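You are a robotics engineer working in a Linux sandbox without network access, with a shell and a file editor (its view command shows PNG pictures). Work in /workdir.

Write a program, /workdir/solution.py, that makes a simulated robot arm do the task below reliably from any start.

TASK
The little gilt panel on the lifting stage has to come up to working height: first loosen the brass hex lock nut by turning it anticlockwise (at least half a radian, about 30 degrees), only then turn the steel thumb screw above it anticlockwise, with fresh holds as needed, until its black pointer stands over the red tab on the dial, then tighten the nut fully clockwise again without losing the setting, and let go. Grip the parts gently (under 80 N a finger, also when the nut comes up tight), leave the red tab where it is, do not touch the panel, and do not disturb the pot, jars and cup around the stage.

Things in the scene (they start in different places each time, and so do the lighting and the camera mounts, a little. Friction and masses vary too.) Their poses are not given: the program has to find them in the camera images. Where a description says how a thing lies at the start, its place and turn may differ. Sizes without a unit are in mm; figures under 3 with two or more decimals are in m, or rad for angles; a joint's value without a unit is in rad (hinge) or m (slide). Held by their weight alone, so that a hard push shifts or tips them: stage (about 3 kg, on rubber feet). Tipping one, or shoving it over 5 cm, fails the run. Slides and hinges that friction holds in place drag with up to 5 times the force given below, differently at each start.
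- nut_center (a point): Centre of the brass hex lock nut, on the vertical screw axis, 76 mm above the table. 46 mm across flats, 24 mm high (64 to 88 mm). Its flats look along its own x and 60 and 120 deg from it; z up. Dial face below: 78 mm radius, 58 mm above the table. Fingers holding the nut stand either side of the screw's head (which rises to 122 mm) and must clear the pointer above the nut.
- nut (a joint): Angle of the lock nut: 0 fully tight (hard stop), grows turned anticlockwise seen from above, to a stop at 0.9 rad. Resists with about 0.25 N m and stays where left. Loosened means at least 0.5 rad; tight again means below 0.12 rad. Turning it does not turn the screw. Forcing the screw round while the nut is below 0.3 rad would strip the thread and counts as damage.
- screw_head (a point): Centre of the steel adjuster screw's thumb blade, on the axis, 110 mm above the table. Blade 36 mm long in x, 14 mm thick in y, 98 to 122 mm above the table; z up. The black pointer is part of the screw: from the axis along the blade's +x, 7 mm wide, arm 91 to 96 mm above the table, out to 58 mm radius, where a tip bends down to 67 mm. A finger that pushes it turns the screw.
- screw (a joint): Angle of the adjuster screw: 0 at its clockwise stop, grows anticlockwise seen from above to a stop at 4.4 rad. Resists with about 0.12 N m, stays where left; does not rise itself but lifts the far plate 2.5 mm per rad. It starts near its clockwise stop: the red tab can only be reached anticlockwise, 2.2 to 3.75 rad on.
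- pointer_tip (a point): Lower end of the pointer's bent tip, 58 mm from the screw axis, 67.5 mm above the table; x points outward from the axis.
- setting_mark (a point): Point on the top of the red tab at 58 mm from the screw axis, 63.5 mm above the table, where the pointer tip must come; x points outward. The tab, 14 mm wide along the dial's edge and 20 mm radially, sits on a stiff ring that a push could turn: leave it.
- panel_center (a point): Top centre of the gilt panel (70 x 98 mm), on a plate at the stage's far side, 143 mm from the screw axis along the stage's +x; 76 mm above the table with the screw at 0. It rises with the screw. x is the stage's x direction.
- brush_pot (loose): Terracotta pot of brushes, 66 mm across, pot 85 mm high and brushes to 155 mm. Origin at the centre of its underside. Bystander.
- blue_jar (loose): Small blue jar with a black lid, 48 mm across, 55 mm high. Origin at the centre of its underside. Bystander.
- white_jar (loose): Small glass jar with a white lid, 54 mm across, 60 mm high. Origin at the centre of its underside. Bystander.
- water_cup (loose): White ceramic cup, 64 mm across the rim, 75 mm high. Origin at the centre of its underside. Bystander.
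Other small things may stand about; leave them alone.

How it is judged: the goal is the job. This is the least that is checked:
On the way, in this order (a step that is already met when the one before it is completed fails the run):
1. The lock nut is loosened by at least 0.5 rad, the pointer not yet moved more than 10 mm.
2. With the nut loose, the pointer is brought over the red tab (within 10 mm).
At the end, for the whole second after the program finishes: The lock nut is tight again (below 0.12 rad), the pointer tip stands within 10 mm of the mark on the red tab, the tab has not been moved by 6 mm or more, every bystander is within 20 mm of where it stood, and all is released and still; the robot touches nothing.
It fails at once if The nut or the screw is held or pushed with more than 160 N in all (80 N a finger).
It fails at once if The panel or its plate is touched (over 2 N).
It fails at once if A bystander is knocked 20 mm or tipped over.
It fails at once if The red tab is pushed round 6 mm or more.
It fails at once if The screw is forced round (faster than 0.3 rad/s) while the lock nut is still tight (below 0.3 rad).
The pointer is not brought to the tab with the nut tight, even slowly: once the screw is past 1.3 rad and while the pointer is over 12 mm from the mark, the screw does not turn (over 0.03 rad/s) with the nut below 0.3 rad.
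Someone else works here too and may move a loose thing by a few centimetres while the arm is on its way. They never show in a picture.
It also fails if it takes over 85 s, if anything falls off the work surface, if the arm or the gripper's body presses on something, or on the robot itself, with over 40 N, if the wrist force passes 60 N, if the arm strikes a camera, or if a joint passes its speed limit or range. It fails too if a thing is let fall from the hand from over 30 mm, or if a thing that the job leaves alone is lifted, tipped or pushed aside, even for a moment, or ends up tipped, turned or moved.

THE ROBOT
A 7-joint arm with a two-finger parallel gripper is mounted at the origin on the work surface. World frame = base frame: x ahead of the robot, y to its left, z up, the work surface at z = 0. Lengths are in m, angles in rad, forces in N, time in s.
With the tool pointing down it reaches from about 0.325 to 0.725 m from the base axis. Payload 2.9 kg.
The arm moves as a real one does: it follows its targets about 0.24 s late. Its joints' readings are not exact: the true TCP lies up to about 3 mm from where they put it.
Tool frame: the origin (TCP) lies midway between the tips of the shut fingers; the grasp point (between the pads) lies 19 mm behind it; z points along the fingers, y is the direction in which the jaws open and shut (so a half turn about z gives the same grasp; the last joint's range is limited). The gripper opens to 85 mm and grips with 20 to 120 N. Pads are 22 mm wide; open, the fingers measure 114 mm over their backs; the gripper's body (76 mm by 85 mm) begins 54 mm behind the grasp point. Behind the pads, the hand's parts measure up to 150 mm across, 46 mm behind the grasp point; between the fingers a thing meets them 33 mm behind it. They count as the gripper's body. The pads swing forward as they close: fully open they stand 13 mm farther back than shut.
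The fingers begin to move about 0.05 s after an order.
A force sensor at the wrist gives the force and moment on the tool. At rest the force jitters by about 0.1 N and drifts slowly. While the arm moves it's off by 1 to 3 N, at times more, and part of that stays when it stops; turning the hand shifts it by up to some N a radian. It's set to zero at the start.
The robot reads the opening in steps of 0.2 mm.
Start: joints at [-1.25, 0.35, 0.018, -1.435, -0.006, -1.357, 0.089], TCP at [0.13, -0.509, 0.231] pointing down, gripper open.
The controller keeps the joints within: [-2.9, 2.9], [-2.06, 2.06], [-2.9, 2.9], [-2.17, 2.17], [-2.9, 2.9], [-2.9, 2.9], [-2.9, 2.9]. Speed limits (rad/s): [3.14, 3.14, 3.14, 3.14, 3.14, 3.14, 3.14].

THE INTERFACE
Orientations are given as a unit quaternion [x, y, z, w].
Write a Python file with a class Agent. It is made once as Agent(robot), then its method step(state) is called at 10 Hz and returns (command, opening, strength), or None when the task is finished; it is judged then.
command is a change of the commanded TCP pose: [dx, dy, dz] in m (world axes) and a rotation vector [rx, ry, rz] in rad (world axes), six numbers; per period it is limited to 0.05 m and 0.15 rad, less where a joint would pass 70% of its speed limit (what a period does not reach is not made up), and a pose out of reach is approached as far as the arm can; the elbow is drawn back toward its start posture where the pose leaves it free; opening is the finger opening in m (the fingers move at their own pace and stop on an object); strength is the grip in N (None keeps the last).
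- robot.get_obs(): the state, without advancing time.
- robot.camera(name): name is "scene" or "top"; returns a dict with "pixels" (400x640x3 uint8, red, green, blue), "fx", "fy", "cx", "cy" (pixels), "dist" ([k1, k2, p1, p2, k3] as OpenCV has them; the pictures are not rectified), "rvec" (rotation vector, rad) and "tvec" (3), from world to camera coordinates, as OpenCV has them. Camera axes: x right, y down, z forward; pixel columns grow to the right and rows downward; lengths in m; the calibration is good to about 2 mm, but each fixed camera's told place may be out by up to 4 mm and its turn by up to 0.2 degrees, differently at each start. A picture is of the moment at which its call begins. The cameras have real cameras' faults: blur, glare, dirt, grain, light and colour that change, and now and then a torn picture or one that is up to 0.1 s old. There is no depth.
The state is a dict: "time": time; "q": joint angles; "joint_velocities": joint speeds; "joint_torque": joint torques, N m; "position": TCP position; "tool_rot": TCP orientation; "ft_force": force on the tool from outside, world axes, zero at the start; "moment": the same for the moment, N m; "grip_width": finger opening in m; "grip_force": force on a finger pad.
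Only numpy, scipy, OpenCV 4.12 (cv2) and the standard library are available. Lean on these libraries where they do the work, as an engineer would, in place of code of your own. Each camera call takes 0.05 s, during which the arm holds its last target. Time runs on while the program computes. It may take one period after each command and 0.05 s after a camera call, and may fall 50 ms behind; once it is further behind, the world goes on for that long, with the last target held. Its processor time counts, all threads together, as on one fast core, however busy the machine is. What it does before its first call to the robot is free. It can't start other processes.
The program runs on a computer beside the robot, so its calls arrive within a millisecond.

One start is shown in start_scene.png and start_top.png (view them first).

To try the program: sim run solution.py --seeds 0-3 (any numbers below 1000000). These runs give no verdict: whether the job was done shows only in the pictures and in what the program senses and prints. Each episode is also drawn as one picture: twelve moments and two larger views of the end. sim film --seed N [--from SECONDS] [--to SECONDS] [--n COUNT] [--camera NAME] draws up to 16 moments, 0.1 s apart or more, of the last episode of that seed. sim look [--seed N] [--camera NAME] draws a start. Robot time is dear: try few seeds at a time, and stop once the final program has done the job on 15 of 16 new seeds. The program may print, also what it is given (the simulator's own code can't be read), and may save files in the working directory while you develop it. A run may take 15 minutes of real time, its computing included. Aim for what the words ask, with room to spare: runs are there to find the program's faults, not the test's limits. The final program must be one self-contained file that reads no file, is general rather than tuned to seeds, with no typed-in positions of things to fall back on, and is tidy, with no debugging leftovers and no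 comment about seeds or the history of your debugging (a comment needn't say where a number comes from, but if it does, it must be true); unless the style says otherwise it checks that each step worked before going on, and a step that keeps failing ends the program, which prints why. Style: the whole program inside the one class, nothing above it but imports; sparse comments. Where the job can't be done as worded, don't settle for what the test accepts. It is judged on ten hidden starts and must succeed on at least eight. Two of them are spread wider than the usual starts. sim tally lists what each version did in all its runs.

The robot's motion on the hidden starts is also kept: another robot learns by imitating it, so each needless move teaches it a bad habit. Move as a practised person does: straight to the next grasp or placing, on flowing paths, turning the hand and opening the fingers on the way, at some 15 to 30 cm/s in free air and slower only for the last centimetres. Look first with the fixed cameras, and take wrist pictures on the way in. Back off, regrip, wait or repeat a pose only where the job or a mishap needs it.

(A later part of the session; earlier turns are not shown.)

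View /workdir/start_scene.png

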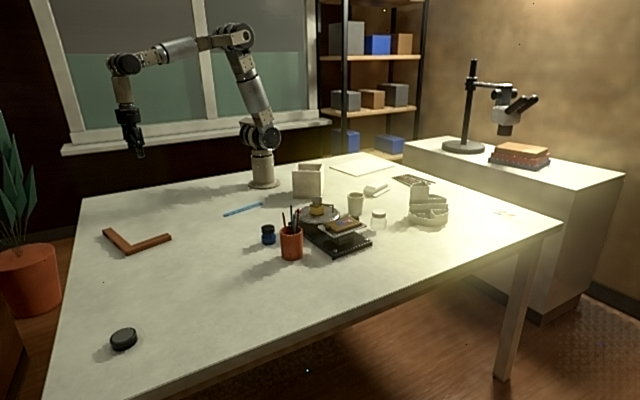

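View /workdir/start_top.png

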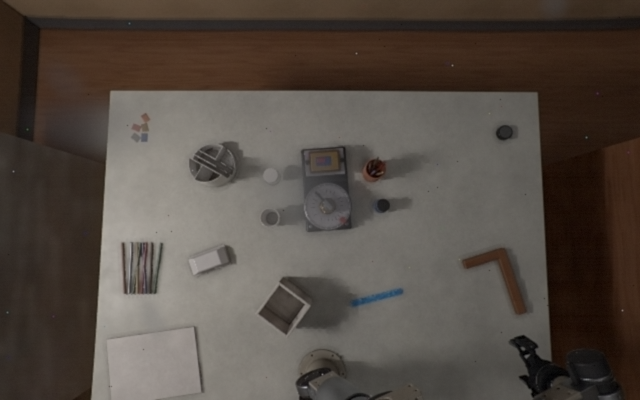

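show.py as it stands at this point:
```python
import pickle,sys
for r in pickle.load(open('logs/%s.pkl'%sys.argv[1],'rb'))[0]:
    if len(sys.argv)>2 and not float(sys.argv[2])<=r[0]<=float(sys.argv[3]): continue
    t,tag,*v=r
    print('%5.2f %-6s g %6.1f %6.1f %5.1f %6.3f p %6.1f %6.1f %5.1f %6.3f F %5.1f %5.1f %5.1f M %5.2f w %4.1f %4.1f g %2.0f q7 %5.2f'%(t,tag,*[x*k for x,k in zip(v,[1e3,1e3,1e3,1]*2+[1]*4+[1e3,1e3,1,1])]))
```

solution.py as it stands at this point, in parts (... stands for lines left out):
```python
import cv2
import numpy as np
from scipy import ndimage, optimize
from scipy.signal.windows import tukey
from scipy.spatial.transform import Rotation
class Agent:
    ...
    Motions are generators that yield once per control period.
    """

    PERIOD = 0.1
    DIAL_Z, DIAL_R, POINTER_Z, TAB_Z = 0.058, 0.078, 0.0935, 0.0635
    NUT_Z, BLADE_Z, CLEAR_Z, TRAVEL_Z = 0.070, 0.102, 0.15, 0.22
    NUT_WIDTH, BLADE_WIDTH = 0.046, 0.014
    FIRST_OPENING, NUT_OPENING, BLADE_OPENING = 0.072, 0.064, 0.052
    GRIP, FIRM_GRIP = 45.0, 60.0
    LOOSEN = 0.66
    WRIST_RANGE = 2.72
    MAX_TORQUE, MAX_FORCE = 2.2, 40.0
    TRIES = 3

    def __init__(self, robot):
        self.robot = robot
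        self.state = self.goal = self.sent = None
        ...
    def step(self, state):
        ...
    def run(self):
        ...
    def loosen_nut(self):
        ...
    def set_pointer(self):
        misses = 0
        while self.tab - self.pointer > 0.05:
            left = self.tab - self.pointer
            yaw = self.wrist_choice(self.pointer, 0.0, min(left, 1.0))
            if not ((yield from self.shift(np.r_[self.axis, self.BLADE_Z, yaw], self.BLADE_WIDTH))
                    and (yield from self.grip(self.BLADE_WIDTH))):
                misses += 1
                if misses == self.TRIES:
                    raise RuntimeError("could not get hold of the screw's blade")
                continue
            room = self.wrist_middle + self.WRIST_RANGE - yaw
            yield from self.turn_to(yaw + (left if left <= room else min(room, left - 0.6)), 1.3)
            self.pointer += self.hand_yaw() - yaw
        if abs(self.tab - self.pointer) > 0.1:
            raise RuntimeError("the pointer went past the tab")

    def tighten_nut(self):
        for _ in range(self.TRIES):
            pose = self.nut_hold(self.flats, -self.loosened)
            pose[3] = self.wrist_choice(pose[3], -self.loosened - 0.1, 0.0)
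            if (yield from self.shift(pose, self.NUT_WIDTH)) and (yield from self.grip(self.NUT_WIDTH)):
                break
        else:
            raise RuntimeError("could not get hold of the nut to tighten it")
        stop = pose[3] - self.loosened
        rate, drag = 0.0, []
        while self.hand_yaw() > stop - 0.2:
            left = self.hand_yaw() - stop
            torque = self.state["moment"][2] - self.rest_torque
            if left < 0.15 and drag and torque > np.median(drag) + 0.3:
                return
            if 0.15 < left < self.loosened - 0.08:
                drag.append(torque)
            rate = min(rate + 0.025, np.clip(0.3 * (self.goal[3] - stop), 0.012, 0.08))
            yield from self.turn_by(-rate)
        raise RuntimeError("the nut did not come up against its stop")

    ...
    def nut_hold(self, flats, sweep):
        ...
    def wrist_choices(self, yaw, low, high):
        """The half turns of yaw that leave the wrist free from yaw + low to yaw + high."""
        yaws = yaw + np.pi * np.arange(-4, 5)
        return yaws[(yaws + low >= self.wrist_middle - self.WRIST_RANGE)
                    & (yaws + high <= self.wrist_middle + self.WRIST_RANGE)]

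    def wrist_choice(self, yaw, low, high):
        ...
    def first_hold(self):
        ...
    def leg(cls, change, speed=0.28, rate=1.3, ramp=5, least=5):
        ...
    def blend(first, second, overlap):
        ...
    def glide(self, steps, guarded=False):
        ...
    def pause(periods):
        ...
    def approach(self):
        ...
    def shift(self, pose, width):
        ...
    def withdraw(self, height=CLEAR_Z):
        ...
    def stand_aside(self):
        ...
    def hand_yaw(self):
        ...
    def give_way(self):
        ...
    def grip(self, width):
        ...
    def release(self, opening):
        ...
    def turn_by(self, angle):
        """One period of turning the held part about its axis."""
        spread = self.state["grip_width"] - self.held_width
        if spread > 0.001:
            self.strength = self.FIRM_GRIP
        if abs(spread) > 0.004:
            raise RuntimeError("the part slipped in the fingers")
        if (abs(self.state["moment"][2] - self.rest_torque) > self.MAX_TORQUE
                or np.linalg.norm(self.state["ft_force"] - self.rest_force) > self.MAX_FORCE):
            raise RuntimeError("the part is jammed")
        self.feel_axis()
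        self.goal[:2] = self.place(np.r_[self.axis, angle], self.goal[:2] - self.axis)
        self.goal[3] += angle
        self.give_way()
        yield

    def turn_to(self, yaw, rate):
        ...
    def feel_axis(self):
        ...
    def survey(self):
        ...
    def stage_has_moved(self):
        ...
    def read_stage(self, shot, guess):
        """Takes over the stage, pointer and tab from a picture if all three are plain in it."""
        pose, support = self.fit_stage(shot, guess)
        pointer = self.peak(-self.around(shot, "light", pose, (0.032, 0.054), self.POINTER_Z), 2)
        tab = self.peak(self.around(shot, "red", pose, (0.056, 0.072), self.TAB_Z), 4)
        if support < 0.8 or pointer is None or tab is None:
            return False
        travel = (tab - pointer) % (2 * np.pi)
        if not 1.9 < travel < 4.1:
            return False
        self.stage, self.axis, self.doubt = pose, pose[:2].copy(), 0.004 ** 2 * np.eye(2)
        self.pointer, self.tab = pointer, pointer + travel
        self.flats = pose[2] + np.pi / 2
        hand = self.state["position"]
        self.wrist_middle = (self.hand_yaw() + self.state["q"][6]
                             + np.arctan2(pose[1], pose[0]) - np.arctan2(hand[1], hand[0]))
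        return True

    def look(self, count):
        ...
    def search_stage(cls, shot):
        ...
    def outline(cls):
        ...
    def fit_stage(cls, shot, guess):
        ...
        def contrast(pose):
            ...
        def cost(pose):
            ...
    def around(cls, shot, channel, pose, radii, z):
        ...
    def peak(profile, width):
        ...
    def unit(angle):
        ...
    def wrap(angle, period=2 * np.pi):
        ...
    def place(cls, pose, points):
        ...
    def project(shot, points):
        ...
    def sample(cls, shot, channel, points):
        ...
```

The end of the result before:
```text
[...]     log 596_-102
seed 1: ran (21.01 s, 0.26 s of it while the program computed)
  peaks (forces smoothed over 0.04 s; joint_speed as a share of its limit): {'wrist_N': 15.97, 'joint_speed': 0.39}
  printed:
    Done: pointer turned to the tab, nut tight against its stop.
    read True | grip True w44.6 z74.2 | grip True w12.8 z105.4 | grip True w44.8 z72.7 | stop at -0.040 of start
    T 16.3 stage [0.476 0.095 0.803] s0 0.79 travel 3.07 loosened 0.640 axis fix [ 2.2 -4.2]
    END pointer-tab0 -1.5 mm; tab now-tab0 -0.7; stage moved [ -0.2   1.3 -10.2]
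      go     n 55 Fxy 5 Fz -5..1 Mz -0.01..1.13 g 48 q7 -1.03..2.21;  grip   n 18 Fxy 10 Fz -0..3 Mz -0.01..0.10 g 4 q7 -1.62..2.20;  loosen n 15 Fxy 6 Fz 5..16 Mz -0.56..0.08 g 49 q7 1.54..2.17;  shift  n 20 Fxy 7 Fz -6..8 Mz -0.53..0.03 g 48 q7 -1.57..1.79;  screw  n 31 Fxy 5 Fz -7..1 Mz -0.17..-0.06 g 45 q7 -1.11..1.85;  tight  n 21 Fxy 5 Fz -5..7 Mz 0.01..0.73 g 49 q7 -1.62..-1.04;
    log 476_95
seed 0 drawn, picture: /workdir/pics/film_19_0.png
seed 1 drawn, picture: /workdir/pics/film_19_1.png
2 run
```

```bash
cd /workdir; python3 show.py 596_-102 3 21
```

View /workdir/pics/film_19_0.png

```text
 3.02 go     g  591.5 -106.8 198.9 -0.385 p  544.8 -146.5 229.3 -0.475 F  -1.7  -2.0   1.4 M  0.01 w 72.0 72.0 g  0 q7  0.40
 3.12 go     g  595.2 -103.6 185.2 -0.377 p  561.1 -130.4 224.2 -0.439 F  -0.6  -0.1  -0.2 M  0.01 w 72.0 72.0 g  0 q7  0.40
 3.22 go     g  596.1 -102.8 170.8 -0.375 p  575.1 -114.6 215.9 -0.405 F  -1.5  -1.0   0.8 M  0.01 w 72.0 72.0 g  0 q7  0.40
 3.32 go     g  596.1 -102.8 156.4 -0.375 p  585.0 -106.0 204.7 -0.387 F  -0.1  -1.3   0.1 M  0.01 w 72.0 72.0 g  0 q7  0.40
 3.42 go     g  596.1 -102.8 142.0 -0.375 p  591.6 -103.3 192.9 -0.381 F  -2.3  -0.2   0.2 M  0.01 w 72.0 72.0 g  0 q7  0.40
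 3.52 go     g  596.1 -102.8 127.6 -0.375 p  595.5 -103.8 180.6 -0.380 F  -0.5   0.4  -0.4 M  0.01 w 72.0 72.0 g  0 q7  0.40
 3.62 go     g  596.1 -102.8 113.2 -0.375 p  595.3 -106.7 165.8 -0.383 F  -1.9  -2.2  -0.8 M  0.01 w 72.0 72.0 g  0 q7  0.40
 3.72 go     g  596.1 -102.8  99.5 -0.375 p  595.6 -108.9 151.6 -0.385 F  -1.6  -0.6  -0.0 M  0.01 w 72.0 72.0 g  0 q7  0.40
 3.82 go     g  596.1 -102.8  87.8 -0.375 p  595.7 -110.7 137.3 -0.386 F  -0.4  -0.3  -0.2 M  0.01 w 72.0 72.0 g  0 q7  0.40
 3.92 go     g  596.1 -102.8  79.0 -0.375 p  595.7 -111.8 123.3 -0.386 F  -1.0  -0.2  -0.8 M  0.01 w 72.0 72.0 g  0 q7  0.39
 4.02 go     g  596.1 -102.8  73.4 -0.375 p  595.5 -111.4 109.7 -0.386 F  -1.7  -0.0   0.3 M  0.01 w 72.0 72.0 g  0 q7  0.39
 4.12 go     g  596.1 -102.8  70.7 -0.375 p  595.5 -107.9  97.4 -0.382 F  -0.9  -0.8  -0.2 M  0.01 w 72.0 72.0 g  0 q7  0.39
 4.22 go     g  596.1 -102.8  70.0 -0.375 p  595.5 -105.1  87.9 -0.378 F  -1.1  -0.8   0.1 M  0.01 w 72.0 72.0 g  0 q7  0.39
 4.32 go     g  596.1 -102.8  70.0 -0.375 p  595.6 -103.1  81.2 -0.376 F  -1.3  -0.2  -0.4 M  0.01 w 72.0 72.0 g  0 q7  0.39
 4.42 go     g  596.1 -102.8  70.0 -0.375 p  595.9 -101.3  77.1 -0.373 F  -1.8  -0.1  -0.3 M  0.01 w 72.0 72.0 g  0 q7  0.38
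 4.52 grip   g  596.1 -102.8  70.0 -0.375 p  596.3  -99.5  74.9 -0.371 F  -1.3  -0.3  -0.3 M  0.01 w 63.2 72.0 g  0 q7  0.38
 4.62 grip   g  596.1 -102.8  70.0 -0.375 p  596.3  -98.5  73.7 -0.369 F  -1.4  -0.4  -0.1 M  0.01 w 57.9 66.2 g  0 q7  0.38
 4.72 grip   g  596.1 -102.8  70.0 -0.375 p  595.7  -98.3  72.9 -0.369 F  -1.4  -0.4  -0.0 M  0.01 w 53.9 58.4 g  0 q7  0.38
 4.82 grip   g  596.1 -102.8  70.0 -0.375 p  594.9  -98.4  72.3 -0.369 F  -1.4  -0.3  -0.2 M  0.00 w 49.9 54.1 g  0 q7  0.37
 4.92 grip   g  596.1 -102.8  70.0 -0.375 p  593.5  -99.6  71.9 -0.363 F  -0.9  -1.5   0.6 M  0.00 w 45.9 50.2 g  0 q7  0.36
 5.02 grip   g  596.1 -102.8  70.0 -0.375 p  592.7 -101.5  71.2 -0.369 F  -1.3   1.4   1.2 M  0.08 w 41.9 46.1 g  2 q7  0.36
 5.12 loosen g  596.1 -102.8  70.0 -0.365 p  592.7 -101.4  71.6 -0.368 F  -4.4  -1.0   1.3 M  0.26 w  0.0 44.8 g 48 q7  0.36
 5.22 loosen g  596.0 -102.8  70.0 -0.331 p  592.8 -101.4  71.6 -0.369 F  -5.8  -0.0   0.5 M  0.38 w  0.0 44.8 g 48 q7  0.36
 5.32 loosen g  595.8 -102.8  70.0 -0.272 p  592.8 -101.4  71.6 -0.368 F  -7.1   0.2   0.1 M  0.22 w  0.0 44.8 g 47 q7  0.36
 5.42 loosen g  595.6 -102.8  70.0 -0.204 p  592.8 -101.4  71.6 -0.367 F  -6.6   0.7  -0.2 M -0.00 w  0.0 44.8 g 47 q7  0.35
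 5.52 loosen g  595.4 -102.8  70.0 -0.135 p  592.8 -101.5  71.6 -0.346 F  -6.8   1.3   0.6 M -0.56 w  0.0 44.8 g 47 q7  0.33
 5.62 loosen g  595.1 -102.9  70.0 -0.066 p  592.8 -101.5  71.6 -0.301 F  -9.1   1.8   2.7 M -0.56 w  0.0 44.8 g 47 q7  0.29
 5.72 loosen g  594.6 -102.9  70.1  0.003 p  592.8 -101.6  71.6 -0.247 F -12.8   2.6   6.6 M -0.56 w  0.0 44.8 g 48 q7  0.23
 5.82 loosen g  593.9 -102.9  70.4  0.071 p  592.9 -101.6  71.5 -0.184 F -16.6   4.3  12.3 M -0.55 w  0.0 44.8 g 48 q7  0.17
 5.92 loosen g  593.1 -102.9  70.8  0.140 p  592.9 -101.7  71.4 -0.118 F -16.2   4.1  15.6 M -0.56 w  0.0 44.8 g 49 q7  0.11
 6.02 loosen g  592.7 -102.9  71.2  0.209 p  592.8 -101.8  71.5 -0.050 F -12.8   3.8  12.3 M -0.56 w  0.0 44.8 g 48 q7  0.05
 6.12 loosen g  592.4 -103.1  71.3  0.267 p  592.7 -101.8  71.5  0.019 F  -8.8   2.6   8.5 M -0.56 w  0.0 44.8 g 48 q7 -0.02
 6.22 loosen g  592.2 -103.2  71.5  0.302 p  592.7 -101.9  71.5  0.087 F  -7.3   1.1   7.1 M -0.55 w  0.0 44.8 g 48 q7 -0.08
 6.32 loosen g  592.1 -103.2  71.6  0.312 p  592.7 -101.9  71.6  0.152 F  -6.5   1.3   5.7 M -0.55 w  0.0 44.8 g 48 q7 -0.15
 6.42 loosen g  592.0 -103.2  71.6  0.312 p  592.7 -102.0  71.6  0.206 F  -5.6   1.5   3.8 M -0.54 w  0.0 44.8 g 48 q7 -0.20
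 6.52 loosen g  591.9 -103.2  71.7  0.312 p  592.7 -102.0  71.6  0.244 F  -4.9   0.7   2.9 M -0.54 w  0.0 44.8 g 47 q7 -0.23
 6.62 shift  g  591.9 -103.2  71.7  0.273 p  592.7 -102.0  71.6  0.273 F  -2.6   0.1  -0.3 M -0.54 w 64.0 44.8 g 47 q7 -0.26
 6.72 shift  g  591.9 -103.2  73.2  0.273 p  592.2 -102.2  71.6  0.304 F  -1.1  -1.2  -0.6 M  0.01 w 64.0 50.8 g  0 q7 -0.29
 6.82 shift  g  592.0 -103.1  77.7  0.249 p  592.1 -103.7  73.3  0.299 F  -1.8  -1.2  -0.2 M  0.02 w 64.0 63.6 g  0 q7 -0.29
 6.92 shift  g  592.3 -103.0  83.8  0.174 p  591.2 -104.0  73.9  0.287 F  -2.2  -1.0   0.2 M  0.02 w 64.0 64.0 g  0 q7 -0.28
 7.02 shift  g  592.7 -102.7  89.9  0.074 p  589.8 -103.2  74.9  0.271 F  -2.1  -1.3  -0.3 M  0.01 w 64.0 64.0 g  0 q7 -0.27
 7.12 shift  g  593.2 -102.5  95.9 -0.026 p  590.0 -103.0  79.0  0.235 F  -2.0  -0.6   0.4 M  0.02 w 64.0 64.0 g  0 q7 -0.24
 7.22 shift  g  593.6 -102.3 100.5 -0.126 p  590.4 -103.0  84.1  0.174 F  -2.0  -0.4  -0.3 M  0.01 w 64.0 64.0 g  0 q7 -0.19
 7.32 shift  g  594.0 -102.1 102.0 -0.226 p  590.8 -102.7  89.5  0.094 F  -1.3  -0.5   0.1 M  0.02 w 64.0 64.0 g  0 q7 -0.12
 7.42 shift  g  594.3 -101.9 102.0 -0.301 p  591.3 -102.4  94.8  0.003 F  -2.4  -0.5   0.4 M  0.02 w 64.0 64.0 g  0 q7 -0.04
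 7.52 shift  g  594.4 -101.8 102.0 -0.326 p  591.7 -102.2  99.0 -0.093 F  -1.5  -0.5  -0.1 M  0.01 w 64.0 64.0 g  0 q7  0.05
 7.62 shift  g  594.4 -101.8 102.0 -0.326 p  592.3 -101.9 102.4 -0.183 F  -1.6  -0.5  -0.4 M  0.01 w 64.0 64.0 g  0 q7  0.13
 7.72 shift  g  594.4 -101.8 102.0 -0.326 p  592.9 -101.6 104.8 -0.251 F  -1.5  -0.1  -0.2 M  0.01 w 64.0 64.0 g  0 q7  0.19
 7.82 grip   g  594.4 -101.8 102.0 -0.326 p  593.2 -101.2 106.2 -0.290 F  -1.3  -0.0  -0.2 M  0.01 w 45.6 64.0 g  0 q7  0.23
 7.92 grip   g  594.4 -101.8 102.0 -0.326 p  593.7 -100.9 107.3 -0.309 F  -1.4   0.3   0.3 M  0.01 w 34.6 58.2 g  0 q7  0.24
 8.02 grip   g  594.4 -101.8 102.0 -0.326 p  594.0 -100.9 107.7 -0.318 F  -1.4  -0.6   0.1 M  0.01 w 27.9 43.3 g  0 q7  0.25
 8.12 grip   g  594.4 -101.8 102.0 -0.326 p  593.9 -101.1 106.8 -0.322 F  -1.5  -0.2   0.0 M  0.01 w 23.9 29.0 g  0 q7  0.25
 8.22 grip   g  594.4 -101.8 102.0 -0.326 p  593.7 -101.1 106.0 -0.324 F  -1.5  -0.3   0.1 M  0.01 w 19.9 24.2 g  0 q7  0.26
 8.32 grip   g  594.4 -101.8 102.0 -0.326 p  593.7 -101.2 105.4 -0.325 F  -1.5  -0.4   0.1 M  0.00 w 15.9 20.3 g  0 q7  0.26
 8.42 grip   g  594.4 -101.8 102.0 -0.326 p  593.7 -101.2 105.1 -0.325 F  -1.5  -0.4   0.1 M  0.01 w 11.9 16.2 g  0 q7  0.26
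 8.52 screw  g  594.4 -101.8 102.0 -0.308 p  593.5 -101.7 105.2 -0.327 F  -1.9   0.8   0.3 M -0.05 w  0.0 12.8 g 43 q7  0.26
 8.62 screw  g  594.4 -101.8 102.0 -0.248 p  593.5 -101.7 105.2 -0.328 F  -2.6  -0.7   1.8 M -0.04 w  0.0 12.8 g 44 q7  0.26
 8.72 screw  g  594.4 -101.8 102.0 -0.146 p  593.5 -101.7 105.2 -0.322 F  -2.6   0.2   2.6 M -0.12 w  0.0 12.8 g 44 q7  0.25
 8.82 screw  g  594.3 -101.8 102.1 -0.026 p  593.5 -101.7 105.1 -0.297 F  -4.7   0.2   4.2 M -0.13 w  0.0 12.8 g 44 q7  0.23
 8.92 screw  g  594.0 -101.8 102.3  0.094 p  593.6 -101.7 105.1 -0.243 F  -9.3   0.8  10.8 M -0.14 w  0.0 12.8 g 45 q7  0.18
 9.02 screw  g  593.4 -101.8 102.7  0.214 p  593.6 -101.7 105.0 -0.160 F -13.0   1.6  16.5 M -0.15 w  0.0 12.8 g 46 q7  0.10
 9.12 screw  g  592.9 -101.9 103.2  0.334 p  593.6 -101.7 105.0 -0.060 F -12.1   1.0  15.9 M -0.15 w  0.0 12.8 g 46 q7  0.01
 9.22 screw  g  592.7 -102.1 103.5  0.454 p  593.6 -101.7 105.0  0.051 F  -9.0  -0.1  12.4 M -0.15 w  0.0 12.8 g 45 q7 -0.09
 9.32 screw  g  592.6 -102.3 103.7  0.574 p  593.5 -101.7 105.1  0.167 F  -5.2  -0.2   9.7 M -0.15 w  0.0 12.8 g 45 q7 -0.20
 9.42 screw  g  592.6 -102.5 103.9  0.694 p  593.5 -101.7 105.1  0.285 F  -4.5  -0.5   9.4 M -0.14 w  0.0 12.8 g 45 q7 -0.31
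 9.52 screw  g  592.7 -102.6 104.0  0.814 p  593.5 -101.7 105.1  0.404 F  -4.1  -0.4   7.3 M -0.14 w  0.0 12.8 g 45 q7 -0.42
 9.62 screw  g  592.8 -102.7 104.2  0.934 p  593.5 -101.7 105.1  0.524 F  -2.3  -0.8   7.3 M -0.15 w  0.0 12.8 g 45 q7 -0.53
 9.72 screw  g  592.9 -102.9 104.3  1.054 p  593.5 -101.7 105.1  0.643 F  -4.6  -1.0   6.3 M -0.14 w  0.0 12.8 g 45 q7 -0.65
 9.82 screw  g  593.0 -103.0 104.4  1.174 p  593.5 -101.7 105.1  0.763 F  -5.0  -0.6   6.8 M -0.14 w  0.0 12.8 g 45 q7 -0.76
 9.92 screw  g  593.0 -103.0 104.6  1.294 p  593.6 -101.7 105.2  0.883 F  -6.0   0.1   6.7 M -0.14 w  0.0 12.8 g 45 q7 -0.87
10.02 screw  g  593.1 -103.1 104.7  1.414 p  593.6 -101.7 105.2  1.003 F  -5.6   0.5   5.8 M -0.14 w  0.0 12.8 g 45 q7 -0.98
10.12 screw  g  593.2 -103.2 104.8  1.534 p  593.6 -101.7 105.2  1.123 F  -4.4  -0.6   5.5 M -0.14 w  0.0 12.8 g 45 q7 -1.10
10.22 screw  g  593.3 -103.2 104.9  1.654 p  593.6 -101.7 105.2  1.243 F  -5.8  -0.2   5.9 M -0.14 w  0.0 12.8 g 44 q7 -1.21
10.32 screw  g  593.4 -103.3 105.0  1.774 p  593.6 -101.7 105.2  1.363 F  -5.0  -1.1   5.7 M -0.13 w  0.0 12.8 g 44 q7 -1.33
10.42 screw  g  593.5 -103.3 105.1  1.893 p  593.6 -101.7 105.2  1.483 F  -4.8  -0.1   6.0 M -0.13 w  0.0 12.8 g 44 q7 -1.44
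10.52 screw  g  593.6 -103.3 105.2  1.996 p  593.6 -101.7 105.2  1.602 F  -4.6  -0.8   5.5 M -0.13 w  0.0 12.8 g 44 q7 -1.55
10.62 screw  g  593.7 -103.3 105.3  2.056 p  593.6 -101.7 105.2  1.722 F  -4.2  -0.9   5.2 M -0.13 w  0.0 12.8 g 44 q7 -1.67
10.72 screw  g  593.7 -103.3 105.4  2.073 p  593.6 -101.7 105.2  1.834 F  -4.4  -0.5   6.2 M -0.13 w  0.0 12.8 g 44 q7 -1.78
10.82 screw  g  593.6 -103.3 105.4  2.073 p  593.6 -101.7 105.2  1.928 F  -4.6  -0.9   4.6 M -0.12 w  0.0 12.8 g 44 q7 -1.87
10.92 screw  g  593.6 -103.3 105.5  2.073 p  593.6 -101.6 105.2  1.994 F  -3.2  -0.5   3.6 M -0.12 w  0.0 12.8 g 44 q7 -1.93
11.02 shift  g  593.6 -103.3 105.5  2.034 p  593.6 -101.7 105.2  2.034 F  -2.4  -0.2   3.8 M -0.11 w 52.0 12.8 g 44 q7 -1.97
11.12 shift  g  593.6 -103.3 105.2  2.001 p  593.2 -102.5 104.7  2.059 F  -0.4  -2.9  -0.9 M  0.03 w 52.0 18.8 g  0 q7 -2.00
11.22 shift  g  593.6 -103.2 104.3  1.903 p  591.7 -106.1 104.9  2.051 F  -0.8  -2.4  -0.7 M  0.03 w 52.0 33.7 g  0 q7 -2.00
11.32 shift  g  593.6 -103.1 103.2  1.772 p  589.9 -109.0 105.1  2.024 F  -0.8  -3.9  -0.0 M  0.03 w 52.0 48.5 g  0 q7 -1.99
11.42 shift  g  593.6 -103.1 102.3  1.641 p  590.1 -107.4 106.0  1.978 F  -0.3  -3.6  -0.9 M  0.03 w 52.0 52.1 g  0 q7 -1.95
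11.52 shift  g  593.6 -103.0 102.0  1.510 p  590.7 -105.8 106.9  1.901 F  -0.6  -3.1  -0.7 M  0.03 w 52.0 52.1 g  0 q7 -1.88
11.62 shift  g  593.6 -102.9 102.0  1.379 p  591.2 -105.1 108.1  1.797 F  -1.0  -3.3   0.2 M  0.03 w 52.0 52.1 g  0 q7 -1.79
11.72 shift  g  593.6 -102.9 102.0  1.248 p  591.6 -105.0 109.0  1.678 F  -0.8  -3.6   0.4 M  0.03 w 52.0 52.1 g  0 q7 -1.68
11.82 shift  g  593.6 -102.8 102.0  1.117 p  591.6 -104.8 108.8  1.551 F  -1.7  -3.5   0.3 M  0.03 w 52.0 52.1 g  0 q7 -1.57
11.92 shift  g  593.6 -102.7 102.0  0.986 p  592.4 -102.5 108.5  1.426 F   0.2  -0.2   0.6 M  0.03 w 52.0 52.1 g  0 q7 -1.45
12.02 shift  g  593.6 -102.7 102.0  0.855 p  592.8 -102.0 108.3  1.297 F  -1.3  -3.2  -0.6 M  0.02 w 52.0 52.1 g  0 q7 -1.34
12.12 shift  g  593.6 -102.6 102.0  0.725 p  592.8 -101.7 108.3  1.167 F  -1.2  -2.7   0.3 M  0.02 w 52.0 52.1 g  0 q7 -1.22
12.22 shift  g  593.6 -102.5 102.0  0.594 p  592.8 -101.6 108.2  1.036 F  -1.4  -2.8   0.5 M  0.03 w 52.0 52.1 g  0 q7 -1.10
12.32 shift  g  593.6 -102.5 102.0  0.463 p  592.9 -101.5 108.2  0.905 F  -1.4  -1.8  -0.2 M  0.02 w 52.0 52.1 g  0 q7 -0.98
12.42 shift  g  593.6 -102.4 102.0  0.332 p  593.1 -101.4 108.1  0.775 F  -2.6  -0.9   0.0 M  0.02 w 52.0 52.1 g  0 q7 -0.86
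12.52 shift  g  593.6 -102.4 102.0  0.201 p  593.3 -101.3 108.1  0.644 F  -2.0  -0.7  -0.1 M  0.01 w 52.0 52.1 g  0 q7 -0.74
12.62 shift  g  593.6 -102.3 102.0  0.070 p  593.6 -101.3 108.1  0.513 F  -2.2  -1.1   0.6 M  0.02 w 52.0 52.1 g  0 q7 -0.62
12.72 shift  g  593.6 -102.2 102.0 -0.061 p  593.9 -101.2 108.0  0.382 F  -2.3  -1.9  -0.2 M  0.01 w 52.0 52.1 g  0 q7 -0.50
12.82 shift  g  593.6 -102.2 102.0 -0.192 p  594.3 -101.2 108.0  0.251 F  -1.9  -1.5  -0.3 M  0.02 w 52.0 52.1 g  0 q7 -0.38
12.92 shift  g  593.6 -102.1 102.0 -0.323 p  594.2 -101.0 108.0  0.120 F  -1.7  -1.3  -0.4 M  0.02 w 52.0 52.1 g  0 q7 -0.26
13.02 shift  g  593.6 -102.0 102.0 -0.454 p  594.2 -101.0 107.9 -0.011 F  -1.2  -1.8  -0.3 M  0.01 w 52.0 52.1 g  0 q7 -0.14
13.12 shift  g  593.6 -102.0 102.0 -0.584 p  594.2 -100.9 107.9 -0.142 F  -2.1  -0.1   0.3 M  0.01 w 52.0 52.1 g  0 q7 -0.02
13.22 shift  g  593.6 -101.9 102.0 -0.715 p  594.2 -100.8 107.9 -0.273 F  -1.7  -0.7   0.5 M  0.01 w 52.0 52.1 g  0 q7  0.11
13.32 shift  g  593.6 -101.8 102.0 -0.846 p  594.2 -100.7 107.8 -0.403 F  -1.2  -0.7  -0.0 M  0.01 w 52.0 52.1 g  0 q7  0.23
13.42 shift  g  593.6 -101.8 102.0 -0.977 p  594.2 -100.6 107.8 -0.534 F  -0.8   0.4   0.2 M  0.01 w 52.0 52.1 g  0 q7  0.35
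13.52 shift  g  593.6 -101.7 102.0 -1.075 p  594.2 -100.5 107.8 -0.665 F  -1.6   0.9   0.0 M  0.00 w 52.0 52.1 g  0 q7  0.47
13.62 shift  g  593.6 -101.7 102.0 -1.108 p  594.2 -100.4 107.7 -0.795 F  -1.3   0.4  -0.9 M  0.01 w 52.0 52.1 g  0 q7  0.60
13.72 shift  g  593.6 -101.7 102.0 -1.108 p  594.2 -100.3 107.7 -0.913 F  -1.0   0.6  -0.3 M  0.00 w 52.0 52.1 g  0 q7  0.71
13.82 shift  g  593.6 -101.7 102.0 -1.108 p  594.3 -100.2 107.7 -1.001 F  -1.0  -0.4  -0.1 M  0.00 w 52.0 52.1 g  0 q7  0.79
13.92 grip   g  593.6 -101.7 102.0 -1.108 p  594.3  -99.9 107.7 -1.055 F  -0.8  -0.2  -0.0 M -0.00 w 38.4 52.1 g  0 q7  0.85
14.02 grip   g  593.6 -101.7 102.0 -1.108 p  594.5  -99.6 107.5 -1.085 F  -0.7  -0.1   0.4 M  0.00 w 30.2 46.1 g  0 q7  0.88
14.12 grip   g  593.6 -101.7 102.0 -1.108 p  594.8  -99.6 106.9 -1.097 F  -0.3   0.1   0.3 M  0.00 w 25.3 32.5 g  0 q7  0.89
14.22 grip   g  593.6 -101.7 102.0 -1.108 p  595.1 -100.0 106.1 -1.102 F  -0.3   0.1   0.1 M  0.01 w 21.3 25.9 g  0 q7  0.91
14.32 grip   g  593.6 -101.7 102.0 -1.108 p  594.8 -100.4 104.7 -1.105 F  -0.5   0.2   0.4 M  0.00 w 17.3 21.6 g  0 q7  0.91
14.42 grip   g  593.6 -101.7 102.0 -1.108 p  593.3 -100.5 103.0 -1.106 F  -0.2   0.1  -0.2 M  0.00 w 13.3 17.7 g  0 q7  0.92
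14.52 grip   g  593.6 -101.7 102.0 -1.108 p  592.9 -100.7 103.3 -1.100 F   1.1  -0.2  -2.5 M -0.00 w  9.3 13.8 g 11 q7  0.92
14.62 screw  g  593.7 -101.7 102.0 -1.092 p  592.9 -100.7 103.4 -1.101 F   2.1  -0.5  -3.6 M  0.01 w  0.0 12.8 g 47 q7  0.92
14.72 screw  g  593.7 -101.7 101.9 -1.039 p  592.9 -100.7 103.4 -1.101 F   3.1  -0.7  -6.1 M  0.01 w  0.0 12.8 g 47 q7  0.93
14.82 screw  g  593.9 -101.7 101.7 -0.948 p  592.9 -100.7 103.5 -1.101 F   3.8  -0.7  -7.9 M -0.00 w  0.0 12.8 g 46 q7  0.93
14.92 screw  g  594.0 -101.6 101.5 -0.841 p  592.8 -100.7 103.5 -1.085 F   4.3  -1.0  -9.7 M -0.13 w  0.0 12.8 g 46 q7  0.92
15.02 screw  g  594.1 -101.6 101.3 -0.735 p  592.8 -100.7 103.5 -1.036 F   3.5  -1.0  -9.6 M -0.13 w  0.0 12.8 g 46 q7  0.88
15.12 screw  g  594.2 -101.5 101.1 -0.628 p  592.7 -100.7 103.5 -0.963 F   3.0  -0.1  -7.9 M -0.14 w  0.0 12.8 g 46 q7  0.82
15.22 screw  g  594.2 -101.5 101.0 -0.537 p  592.6 -100.8 103.5 -0.874 F   2.4  -0.1  -7.4 M -0.15 w  0.0 12.8 g 47 q7  0.74
15.32 screw  g  594.2 -101.4 100.8 -0.484 p  592.5 -100.9 103.5 -0.776 F   0.8  -0.2  -6.8 M -0.14 w  0.0 12.8 g 47 q7  0.65
15.42 screw  g  594.2 -101.4 100.8 -0.468 p  592.4 -101.0 103.5 -0.679 F   0.5  -0.5  -5.1 M -0.15 w  0.0 12.8 g 47 q7  0.57
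15.52 screw  g  594.2 -101.4 100.7 -0.468 p  592.4 -101.0 103.5 -0.598 F  -0.3  -0.1  -5.3 M -0.14 w  0.0 12.8 g 47 q7  0.49
15.62 screw  g  594.2 -101.4 100.6 -0.468 p  592.3 -101.1 103.5 -0.541 F   0.7  -0.1  -4.7 M -0.14 w  0.0 12.8 g 47 q7  0.44
15.72 shift  g  594.2 -101.4 100.6 -0.506 p  592.3 -101.1 103.5 -0.506 F  -0.5   0.1  -4.3 M -0.13 w 64.0 12.8 g 47 q7  0.41
15.82 shift  g  594.3 -101.4 100.6 -0.478 p  592.2 -101.4 103.7 -0.484 F  -1.3  -0.1  -0.1 M  0.01 w 64.0 18.8 g  0 q7  0.39
15.92 shift  g  594.6 -101.3 100.6 -0.395 p  592.9 -101.5 104.5 -0.485 F  -1.2  -0.1  -0.1 M  0.01 w 64.0 33.7 g  0 q7  0.40
16.02 shift  g  595.1 -101.2 100.6 -0.283 p  593.4 -101.1 104.4 -0.483 F  -1.5  -0.4   0.1 M  0.01 w 64.0 48.5 g  0 q7  0.40
16.12 shift  g  595.5 -101.1  99.1 -0.172 p  593.8 -100.6 104.0 -0.452 F  -1.0  -0.2   0.4 M  0.00 w 64.0 62.9 g  0 q7  0.37
16.22 shift  g  596.0 -101.0  94.5 -0.061 p  594.1 -100.1 103.9 -0.389 F  -1.2  -0.6  -0.1 M  0.01 w 64.0 64.0 g  0 q7  0.31
16.32 shift  g  596.5 -100.9  88.4  0.051 p  594.5  -99.8 103.4 -0.302 F  -1.1  -0.3   0.2 M  0.02 w 64.0 64.0 g  0 q7  0.23
16.42 shift  g  596.9 -100.8  82.2  0.162 p  595.0  -99.7 101.5 -0.201 F  -2.1  -1.4   0.6 M  0.01 w 64.0 64.0 g  0 q7  0.14
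16.52 shift  g  597.3 -100.7  76.1  0.246 p  595.5  -99.7  98.3 -0.094 F  -1.8   0.2   0.5 M  0.01 w 64.0 64.0 g  0 q7  0.05
16.62 shift  g  597.4 -100.7  71.5  0.273 p  596.2  -99.8  94.9  0.016 F  -1.9  -1.2  -0.5 M  0.02 w 64.0 64.0 g  0 q7 -0.05
16.72 shift  g  597.4 -100.7  70.0  0.273 p  597.1  -99.8  91.7  0.118 F  -1.8  -0.0  -0.2 M  0.01 w 64.0 64.0 g  0 q7 -0.15
16.82 shift  g  597.4 -100.7  70.0  0.273 p  597.8  -99.9  87.7  0.196 F  -1.5  -0.8   0.5 M  0.01 w 64.0 64.0 g  0 q7 -0.22
16.92 shift  g  597.4 -100.7  70.0  0.273 p  598.0  -99.9  83.8  0.241 F  -1.6  -1.2  -0.4 M  0.01 w 64.0 64.0 g  0 q7 -0.26
17.02 grip   g  597.4 -100.7  70.0  0.273 p  598.0  -99.9  80.6  0.261 F  -1.8  -1.3   0.4 M  0.02 w 58.4 64.0 g  0 q7 -0.28
17.12 grip   g  597.4 -100.7  70.0  0.273 p  597.7  -99.7  77.4  0.271 F  -1.7  -0.9   0.5 M  0.02 w 54.4 59.0 g  0 q7 -0.29
17.22 grip   g  597.4 -100.7  70.0  0.273 p  597.4  -99.9  75.3  0.275 F  -1.7  -1.1  -0.2 M  0.02 w 50.4 54.7 g  0 q7 -0.30
17.32 grip   g  597.4 -100.7  70.0  0.273 p  596.8 -101.2  74.1  0.276 F  -1.8  -1.5   0.1 M  0.01 w 46.4 50.6 g  0 q7 -0.30
17.42 grip   g  597.4 -100.7  70.0  0.273 p  596.1 -101.1  73.2  0.275 F  -2.2   0.3   0.6 M  0.02 w 42.4 46.7 g  0 q7 -0.30
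17.52 tight  g  597.4 -100.8  70.1  0.248 p  595.9 -101.0  73.2  0.277 F  -2.0  -1.6   5.8 M  0.19 w  0.0 44.8 g 49 q7 -0.30
17.62 tight  g  597.4 -101.0  70.2  0.198 p  595.9 -101.0  73.2  0.277 F  -1.6  -1.8   5.3 M  0.24 w  0.0 44.8 g 49 q7 -0.31
17.72 tight  g  597.5 -101.3  70.3  0.123 p  595.9 -100.9  73.2  0.275 F  -1.9  -1.6   7.8 M  0.57 w  0.0 44.8 g 49 q7 -0.30
17.82 tight  g  597.5 -101.6  70.5  0.043 p  595.9 -101.0  73.2  0.251 F  -1.8  -2.0   8.2 M  0.58 w  0.0 44.8 g 49 q7 -0.28
17.92 tight  g  597.5 -101.9  70.6 -0.037 p  596.0 -101.1  73.2  0.207 F  -1.5  -1.1   7.9 M  0.58 w  0.0 44.8 g 49 q7 -0.25
18.02 tight  g  597.5 -102.3  70.8 -0.117 p  596.0 -101.3  73.2  0.147 F  -2.3  -1.3   7.4 M  0.58 w  0.0 44.8 g 49 q7 -0.19
18.12 tight  g  597.4 -102.6  70.9 -0.192 p  596.0 -101.5  73.2  0.077 F  -1.7  -1.4   7.1 M  0.58 w  0.0 44.8 g 49 q7 -0.13
18.22 tight  g  597.4 -102.8  71.0 -0.245 p  596.0 -101.7  73.2  0.002 F  -2.3  -2.3   6.8 M  0.58 w  0.0 44.8 g 49 q7 -0.07
18.32 tight  g  597.3 -102.9  71.1 -0.282 p  596.1 -101.8  73.2 -0.073 F  -1.6  -1.3   6.6 M  0.58 w  0.0 44.8 g 49 q7  0.00
18.42 tight  g  597.3 -103.0  71.2 -0.308 p  596.0 -102.0  73.2 -0.142 F  -1.8  -1.3   6.2 M  0.57 w  0.0 44.8 g 49 q7  0.06
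18.52 tight  g  597.3 -103.1  71.3 -0.326 p  596.0 -102.2  73.2 -0.198 F  -1.6  -1.4   5.3 M  0.58 w  0.0 44.8 g 49 q7  0.11
18.62 tight  g  597.3 -103.1  71.3 -0.339 p  596.0 -102.3  73.2 -0.242 F  -1.4  -0.8   5.0 M  0.57 w  0.0 44.8 g 49 q7  0.15
18.72 tight  g  597.2 -103.2  71.4 -0.351 p  596.0 -102.4  73.2 -0.276 F  -1.2  -1.4   4.2 M  0.57 w  0.0 44.8 g 49 q7  0.19
18.82 tight  g  597.2 -103.2  71.4 -0.363 p  596.0 -102.4  73.3 -0.304 F  -1.3  -0.8   2.9 M  0.57 w  0.0 44.8 g 49 q7  0.21
18.92 tight  g  597.2 -103.3  71.4 -0.375 p  595.9 -102.5  73.3 -0.324 F  -0.8  -1.5   1.7 M  0.57 w  0.0 44.8 g 49 q7  0.23
19.02 tight  g  597.2 -103.3  71.4 -0.387 p  595.9 -102.5  73.3 -0.341 F  -1.1  -1.8   0.4 M  0.57 w  0.0 44.8 g 49 q7  0.24
19.12 tight  g  597.2 -103.4  71.4 -0.399 p  595.9 -102.6  73.3 -0.355 F  -1.2  -1.6  -0.1 M  0.56 w  0.0 44.8 g 49 q7  0.26
19.22 tight  g  597.1 -103.4  71.4 -0.411 p  595.9 -102.6  73.3 -0.369 F  -1.3  -1.2  -1.2 M  0.57 w  0.0 44.8 g 48 q7  0.27
19.32 tight  g  597.1 -103.4  71.4 -0.423 p  595.9 -102.7  73.3 -0.381 F  -1.2  -1.5  -2.7 M  0.57 w  0.0 44.8 g 48 q7  0.28
19.42 tight  g  597.1 -103.5  71.3 -0.435 p  595.9 -102.7  73.4 -0.394 F  -1.1  -1.4  -3.7 M  0.56 w  0.0 44.8 g 48 q7  0.30
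19.52 tight  g  597.1 -103.5  71.2 -0.447 p  595.9 -102.7  73.4 -0.404 F  -0.9  -1.5  -4.5 M  0.74 w  0.0 44.8 g 48 q7  0.31
19.62 go     g  597.1 -103.5  71.2 -0.412 p  595.9 -102.7  73.4 -0.412 F  -0.8  -1.7  -5.6 M  1.18 w 64.0 44.8 g 49 q7  0.31
19.72 go     g  597.1 -103.5  73.5 -0.412 p  595.9 -102.1  73.6 -0.451 F  -1.8   1.0  -0.8 M -0.02 w 64.0 50.6 g  0 q7  0.35
19.82 go     g  597.1 -103.5  81.4 -0.412 p  596.7 -102.2  74.0 -0.442 F  -1.6  -0.3  -0.2 M  0.01 w 64.0 63.6 g  0 q7  0.34
19.92 go     g  597.1 -103.5  94.9 -0.412 p  596.6 -101.6  73.8 -0.432 F  -1.4  -0.2  -0.5 M  0.01 w 64.0 64.0 g  0 q7  0.33
20.02 go     g  597.1 -103.5 110.6 -0.412 p  595.2 -101.5  74.6 -0.423 F  -1.5   0.0  -1.3 M  0.01 w 64.0 64.0 g  0 q7  0.33
20.12 go     g  597.1 -103.5 126.4 -0.412 p  595.2 -101.9  82.0 -0.418 F  -0.8  -0.6  -0.5 M  0.01 w 64.0 64.0 g  0 q7  0.32
20.22 go     g  597.1 -103.5 139.8 -0.412 p  596.0 -102.4  94.5 -0.415 F  -2.0  -0.5   0.1 M  0.01 w 64.0 64.0 g  0 q7  0.32
20.32 go     g  597.1 -103.5 147.7 -0.412 p  596.5 -102.7 108.9 -0.414 F  -0.8   0.0  -0.3 M  0.01 w 64.0 64.0 g  0 q7  0.32
20.42 go     g  597.1 -103.5 150.0 -0.412 p  596.8 -102.9 123.4 -0.412 F  -1.0   0.0   0.1 M  0.00 w 64.0 64.0 g  0 q7  0.32
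20.52 go     g  597.1 -103.5 150.0 -0.412 p  596.8 -103.0 135.7 -0.411 F  -1.9  -0.5   0.6 M  0.01 w 64.0 64.0 g  0 q7  0.32
20.62 go     g  597.1 -103.5 150.0 -0.412 p  596.7 -103.0 144.1 -0.411 F  -0.8  -0.2   0.1 M  0.01 w 64.0 64.0 g  0 q7  0.32
```

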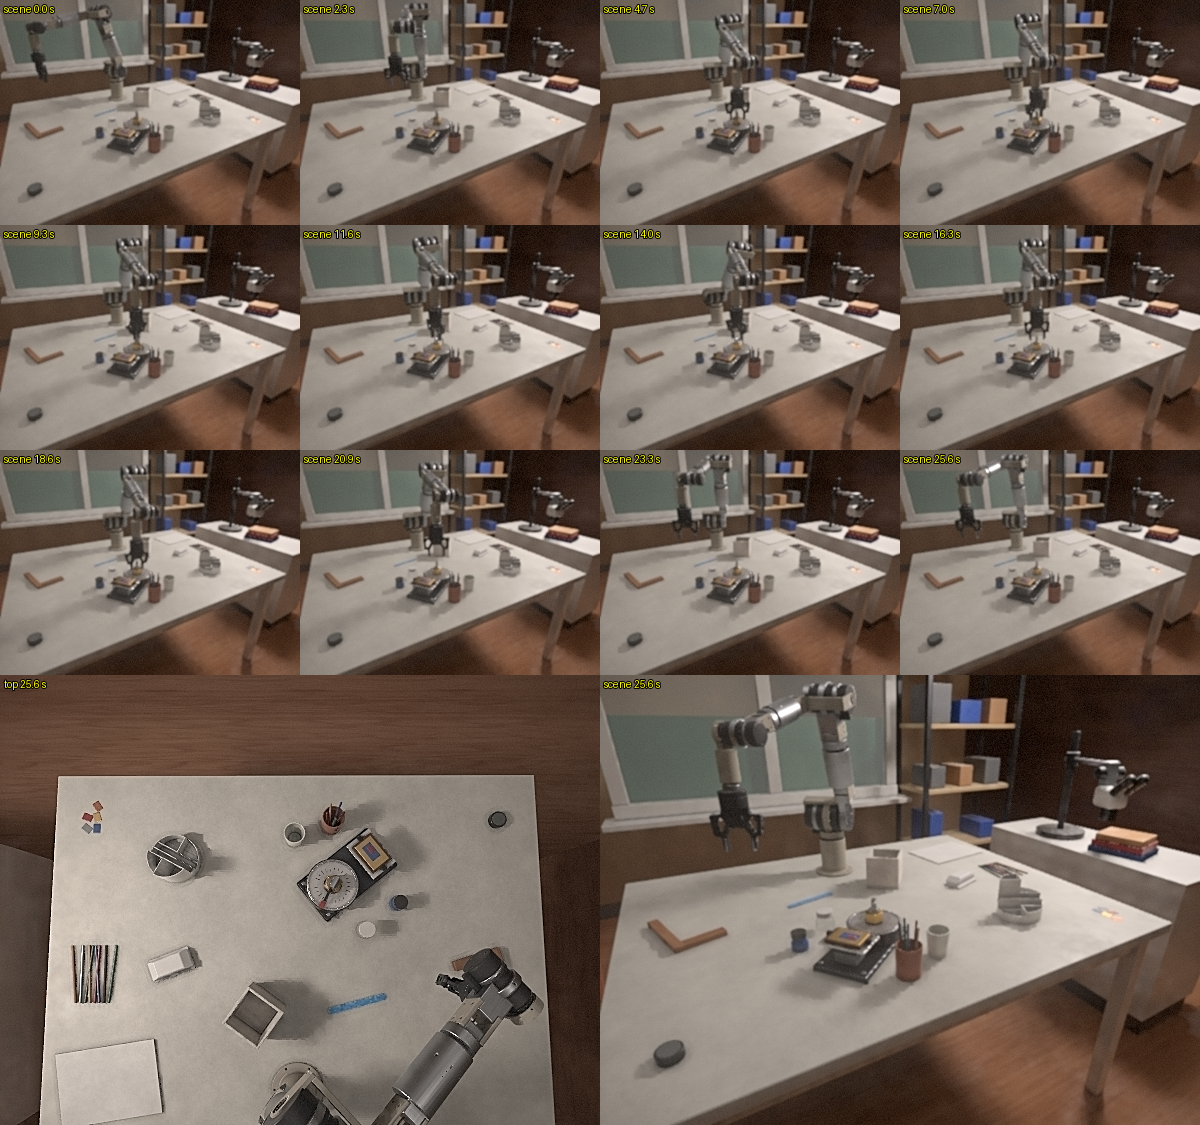

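```bash
cd /workdir; python3 - <<'E'
s=open('solution.py').read()
def R(a,b):
    global s
    assert s.count(a)==1,a
    s=s.replace(a,b)
R("0.072, 0.064, 0.052","0.072, 0.066, 0.060")
R("WRIST_RANGE = 2.72","WRIST_RANGE = (-2.72, 2.85)")
R("room = self.wrist_middle + self.WRIST_RANGE - yaw","room = self.wrist_limits[1] - yaw")
R("""yaws[(yaws + low >= self.wrist_middle - self.WRIST_RANGE)
                    & (yaws + high <= self.wrist_middle + self.WRIST_RANGE)]""","yaws[(yaws + low >= self.wrist_limits[0]) & (yaws + high <= self.wrist_limits[1])]")
R("""        self.wrist_middle = (self.hand_yaw() + self.state["q"][6]
                             + np.arctan2(pose[1], pose[0]) - np.arctan2(hand[1], hand[0]))
""","""        swing = np.arctan2(pose[1], pose[0]) - np.arctan2(hand[1], hand[0])
        self.wrist_limits = self.hand_yaw() + self.state["q"][6] + swing + np.array(self.WRIST_RANGE)
""")
R("if left < 0.15 and drag","if left < 0.08 and drag")
R("0.3 * (self.goal[3] - stop), 0.012","0.3 * (self.goal[3] - stop + 0.05), 0.012")
R("""        self.goal[3] += angle
""","""        self.goal[3] += angle
        self.goal[:2] += 0.15 * (self.state["position"][:2] - self.goal[:2])
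""")
open('solution.py','w').write(s)
s=open('devtail.py').read()
R("        print()\n","""        print()
        gaps={}; seen=False
        for r in rows:
            tag=r[1]; x,y,z,yaw=r[6:10]; w=r[15]; seen|=tag=='screw'
            tip=z+.0572-np.sqrt(.0575**2-(w/2-.0057)**2)
            if np.hypot(x-s.axis[0],y-s.axis[1])>.05: continue
            u=np.linspace(-.011,.011,12)
            P=np.vstack([s.place(np.r_[x,y,yaw],np.c_[u,0*u+k*w/2]) for k in(-1,1)])-s.axis
            ang=s.pointer if seen else p0
            Q=P@s.unit(ang+np.array([0,np.pi/2])).T
            def put(k,v): gaps[k]=min(gaps.get(k,99),round(v*1e3,1))
            if tip<.098 and z<.1: put('ptr%d'%(seen+1),np.abs(Q[Q[:,0]>0,1]).min()-.0035 if (Q[:,0]>0).any() else .05)
            if tip<.091 and tag in('go','shift') and w>.06: put('nut%d'%(seen+1),np.hypot(*P.T).min()-.0265)
            if tag=='shift' and z>.1 and w>.045: put('blade',np.hypot(*P.T).min()-.0193)
            if tag=='screw': put('tipz',tip)
        print('  gaps',{k:float(v) for k,v in gaps.items()})
""")
open('devtail.py','w').write(s)
E
cat solution.py devtail.py > dev.py; sim run dev.py --seeds 3,5,8,11,12 | grep -v drawn
```

```text
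seed 3: ran (24.58 s, 0.23 s of it while the program computed)
  peaks (forces smoothed over 0.04 s; joint_speed as a share of its limit): {'wrist_N': 19.09, 'joint_speed': 0.43}
  printed:
    Done: pointer turned to the tab, nut tight against its stop.
    read True | grip True w44.8 z72.3 | grip True w13.0 z106.7 | grip True w12.8 z103.8 | grip True w44.8 z73.0 | stop at -0.043 of start
    T 19.9 stage [ 0.458 -0.201  0.038] s0 0.33 travel 3.49 loosened 0.640 axis fix [-0.   3.2]
    END pointer-tab0 -1.7 mm; tab now-tab0 -2.4; stage moved [  0.1   1.9 -32.8]
      go     n 47 Fxy 2 Fz -1..2 Mz -0.01..1.42 g 47 q7 -0.88..0.24;  grip   n 25 Fxy 3 Fz -1..2 Mz -0.01..0.03 g 1 q7 -1.49..0.23;  loosen n 15 Fxy 6 Fz 3..13 Mz -1.01..0.06 g 49 q7 -0.40..0.21;  shift  n 50 Fxy 2 Fz -4..2 Mz -0.99..0.01 g 48 q7 -2.74..0.09;  screw  n 41 Fxy 9 Fz -7..18 Mz -0.16..0.12 g 48 q7 -2.71..0.21;  tight  n 18 Fxy 7 Fz -2..6 Mz 0.07..1.28 g 47 q7 -1.50..-0.89;
      gaps {'ptr1': 7.1, 'nut1': 5.0, 'tipz': 99.0, 'blade': 4.1, 'ptr2': 10.2, 'nut2': 2.2}
    log 458_-201
seed 5: ran (26.78 s, 0.23 s of it while the program computed)
  peaks (forces smoothed over 0.04 s; joint_speed as a share of its limit): {'wrist_N': 18.21, 'joint_speed': 0.56}
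  printed:
    Stopped: the nut did not come up against its stop
    read True | grip True w44.8 z72.7 | grip True w13.0 z106.6 | grip True w12.8 z104.1 | grip True w44.8 z73.0
    T 22.1 stage [ 0.539  0.066 -0.5  ] s0 0.20 travel 3.39 loosened 0.646 axis fix [2.  4.4]
    END pointer-tab0 -11.6 mm; tab now-tab0 -10.6; stage moved [  -0.8    2.9 -164. ]
      go     n 45 Fxy 2 Fz -1..2 Mz -0.01..0.01 g 0 q7 0.09..1.35;  grip   n 25 Fxy 6 Fz -3..0 Mz -0.01..0.05 g 3 q7 -0.43..1.34;  loosen n 16 Fxy 6 Fz 1..14 Mz -1.03..0.00 g 49 q7 0.69..1.31;  shift  n 51 Fxy 2 Fz -4..5 Mz -0.98..0.06 g 48 q7 -2.13..0.67;  screw  n 39 Fxy 11 Fz -5..16 Mz -0.15..0.02 g 48 q7 -2.06..0.80;  tight  n 42 Fxy 5 Fz -7..9 Mz 0.01..1.34 g 48 q7 -0.43..0.38;
      gaps {'ptr1': 7.7, 'nut1': 2.0, 'tipz': 99.0, 'blade': 0.2, 'ptr2': 4.5, 'nut2': 6.5}
    log 539_66
seed 8: ran (25.07 s, 0.23 s of it while the program computed)
  peaks (forces smoothed over 0.04 s; joint_speed as a share of its limit): {'wrist_N': 14.95, 'joint_speed': 0.39}
  printed:
    Done: pointer turned to the tab, nut tight against its stop.
    read True | grip True w44.8 z72.5 | grip True w13.0 z105.0 | grip True w12.8 z104.7 | grip True w44.8 z73.5 | stop at -0.030 of start
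    T 20.4 stage [0.486 0.22  0.377] s0 0.34 travel 2.65 loosened 0.642 axis fix [-2.4  4.1]
    END pointer-tab0 -1.4 mm; tab now-tab0 -0.9; stage moved [ -0.5   1.4 -12.9]
      go     n 59 Fxy 6 Fz -3..2 Mz -0.02..1.20 g 47 q7 -0.26..0.69;  grip   n 25 Fxy 2 Fz -1..0 Mz -0.02..-0.01 g 0 q7 -0.29..0.79;  loosen n 15 Fxy 5 Fz 0..4 Mz -0.88..-0.01 g 48 q7 -0.91..-0.28;  shift  n 52 Fxy 3 Fz -1..2 Mz -0.87..0.03 g 47 q7 -2.15..0.66;  screw  n 33 Fxy 6 Fz -2..14 Mz -0.18..-0.01 g 48 q7 -2.09..0.80;  tight  n 17 Fxy 7 Fz -4..11 Mz -0.02..0.91 g 48 q7 0.02..0.64;
      gaps {'ptr1': 7.5, 'nut1': 3.3, 'blade': 2.7, 'tipz': 99.0, 'ptr2': 12.1, 'nut2': 5.4}
    log 485_219
seed 11: ran (21.39 s, 0.24 s of it while the program computed)
  peaks (forces smoothed over 0.04 s; joint_speed as a share of its limit): {'wrist_N': 17.32, 'joint_speed': 0.46}
  printed:
    Done: pointer turned to the tab, nut tight against its stop.
    read True | grip True w44.6 z72.1 | grip True w13.0 z105.0 | grip True w44.8 z71.9 | stop at -0.091 of start
    T 16.6 stage [ 0.562  0.095 -0.713] s0 0.47 travel 2.83 loosened 0.636 axis fix [4.7 3.3]
    END pointer-tab0 -5.0 mm; tab now-tab0 -4.0; stage moved [  0.1   3.2 -70.8]
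      go     n 58 Fxy 3 Fz -3..2 Mz -0.01..1.31 g 48 q7 -1.57..0.58;  grip   n 18 Fxy 5 Fz -0..1 Mz -0.01..0.05 g 2 q7 -2.20..0.56;  loosen n 15 Fxy 10 Fz -0..13 Mz -1.01..0.25 g 50 q7 -0.07..0.53;  shift  n 23 Fxy 3 Fz -1..3 Mz -0.99..0.00 g 49 q7 -2.19..0.44;  screw  n 28 Fxy 8 Fz -1..13 Mz -0.17..-0.12 g 48 q7 -2.12..0.51;  tight  n 21 Fxy 5 Fz -7..1 Mz -0.00..1.28 g 48 q7 -2.21..-1.58;
      gaps {'ptr1': 12.6, 'nut1': 4.3, 'blade': 2.4, 'tipz': 99.0, 'ptr2': 1.6, 'nut2': 3.8}
    log 561_94
seed 12: ran (20.87 s, 0.23 s of it while the program computed)
  peaks (forces smoothed over 0.04 s; joint_speed as a share of its limit): {'wrist_N': 19.66, 'joint_speed': 0.54}
  printed:
    Done: pointer turned to the tab, nut tight against its stop.
    read True | grip True w44.8 z72.5 | grip True w13.0 z105.1 | grip True w44.8 z71.9 | stop at -0.037 of start
    T 16.0 stage [ 0.6    0.173 -0.669] s0 0.72 travel 2.32 loosened 0.644 axis fix [-0.9  1.3]
    END pointer-tab0 -1.2 mm; tab now-tab0 -0.0; stage moved [ 0.7 -0.2  4.3]
      go     n 61 Fxy 4 Fz -6..1 Mz -0.02..1.21 g 47 q7 -1.54..0.67;  grip   n 18 Fxy 3 Fz -1..0 Mz -0.01..0.05 g 3 q7 -2.12..0.63;  loosen n 16 Fxy 11 Fz 1..16 Mz -0.81..0.62 g 50 q7 -0.02..0.60;  shift  n 20 Fxy 2 Fz -1..7 Mz -0.79..-0.00 g 49 q7 -2.08..0.30;  screw  n 25 Fxy 3 Fz -6..1 Mz -0.18..-0.09 g 46 q7 -1.79..0.35;  tight  n 17 Fxy 5 Fz -6..1 Mz -0.01..0.80 g 48 q7 -2.13..-1.54;
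      gaps {'ptr1': 12.3, 'nut1': 5.2, 'tipz': 99.0, 'blade': 3.3, 'ptr2': 11.5, 'nut2': 4.9}
    log 599_173
5 run
```

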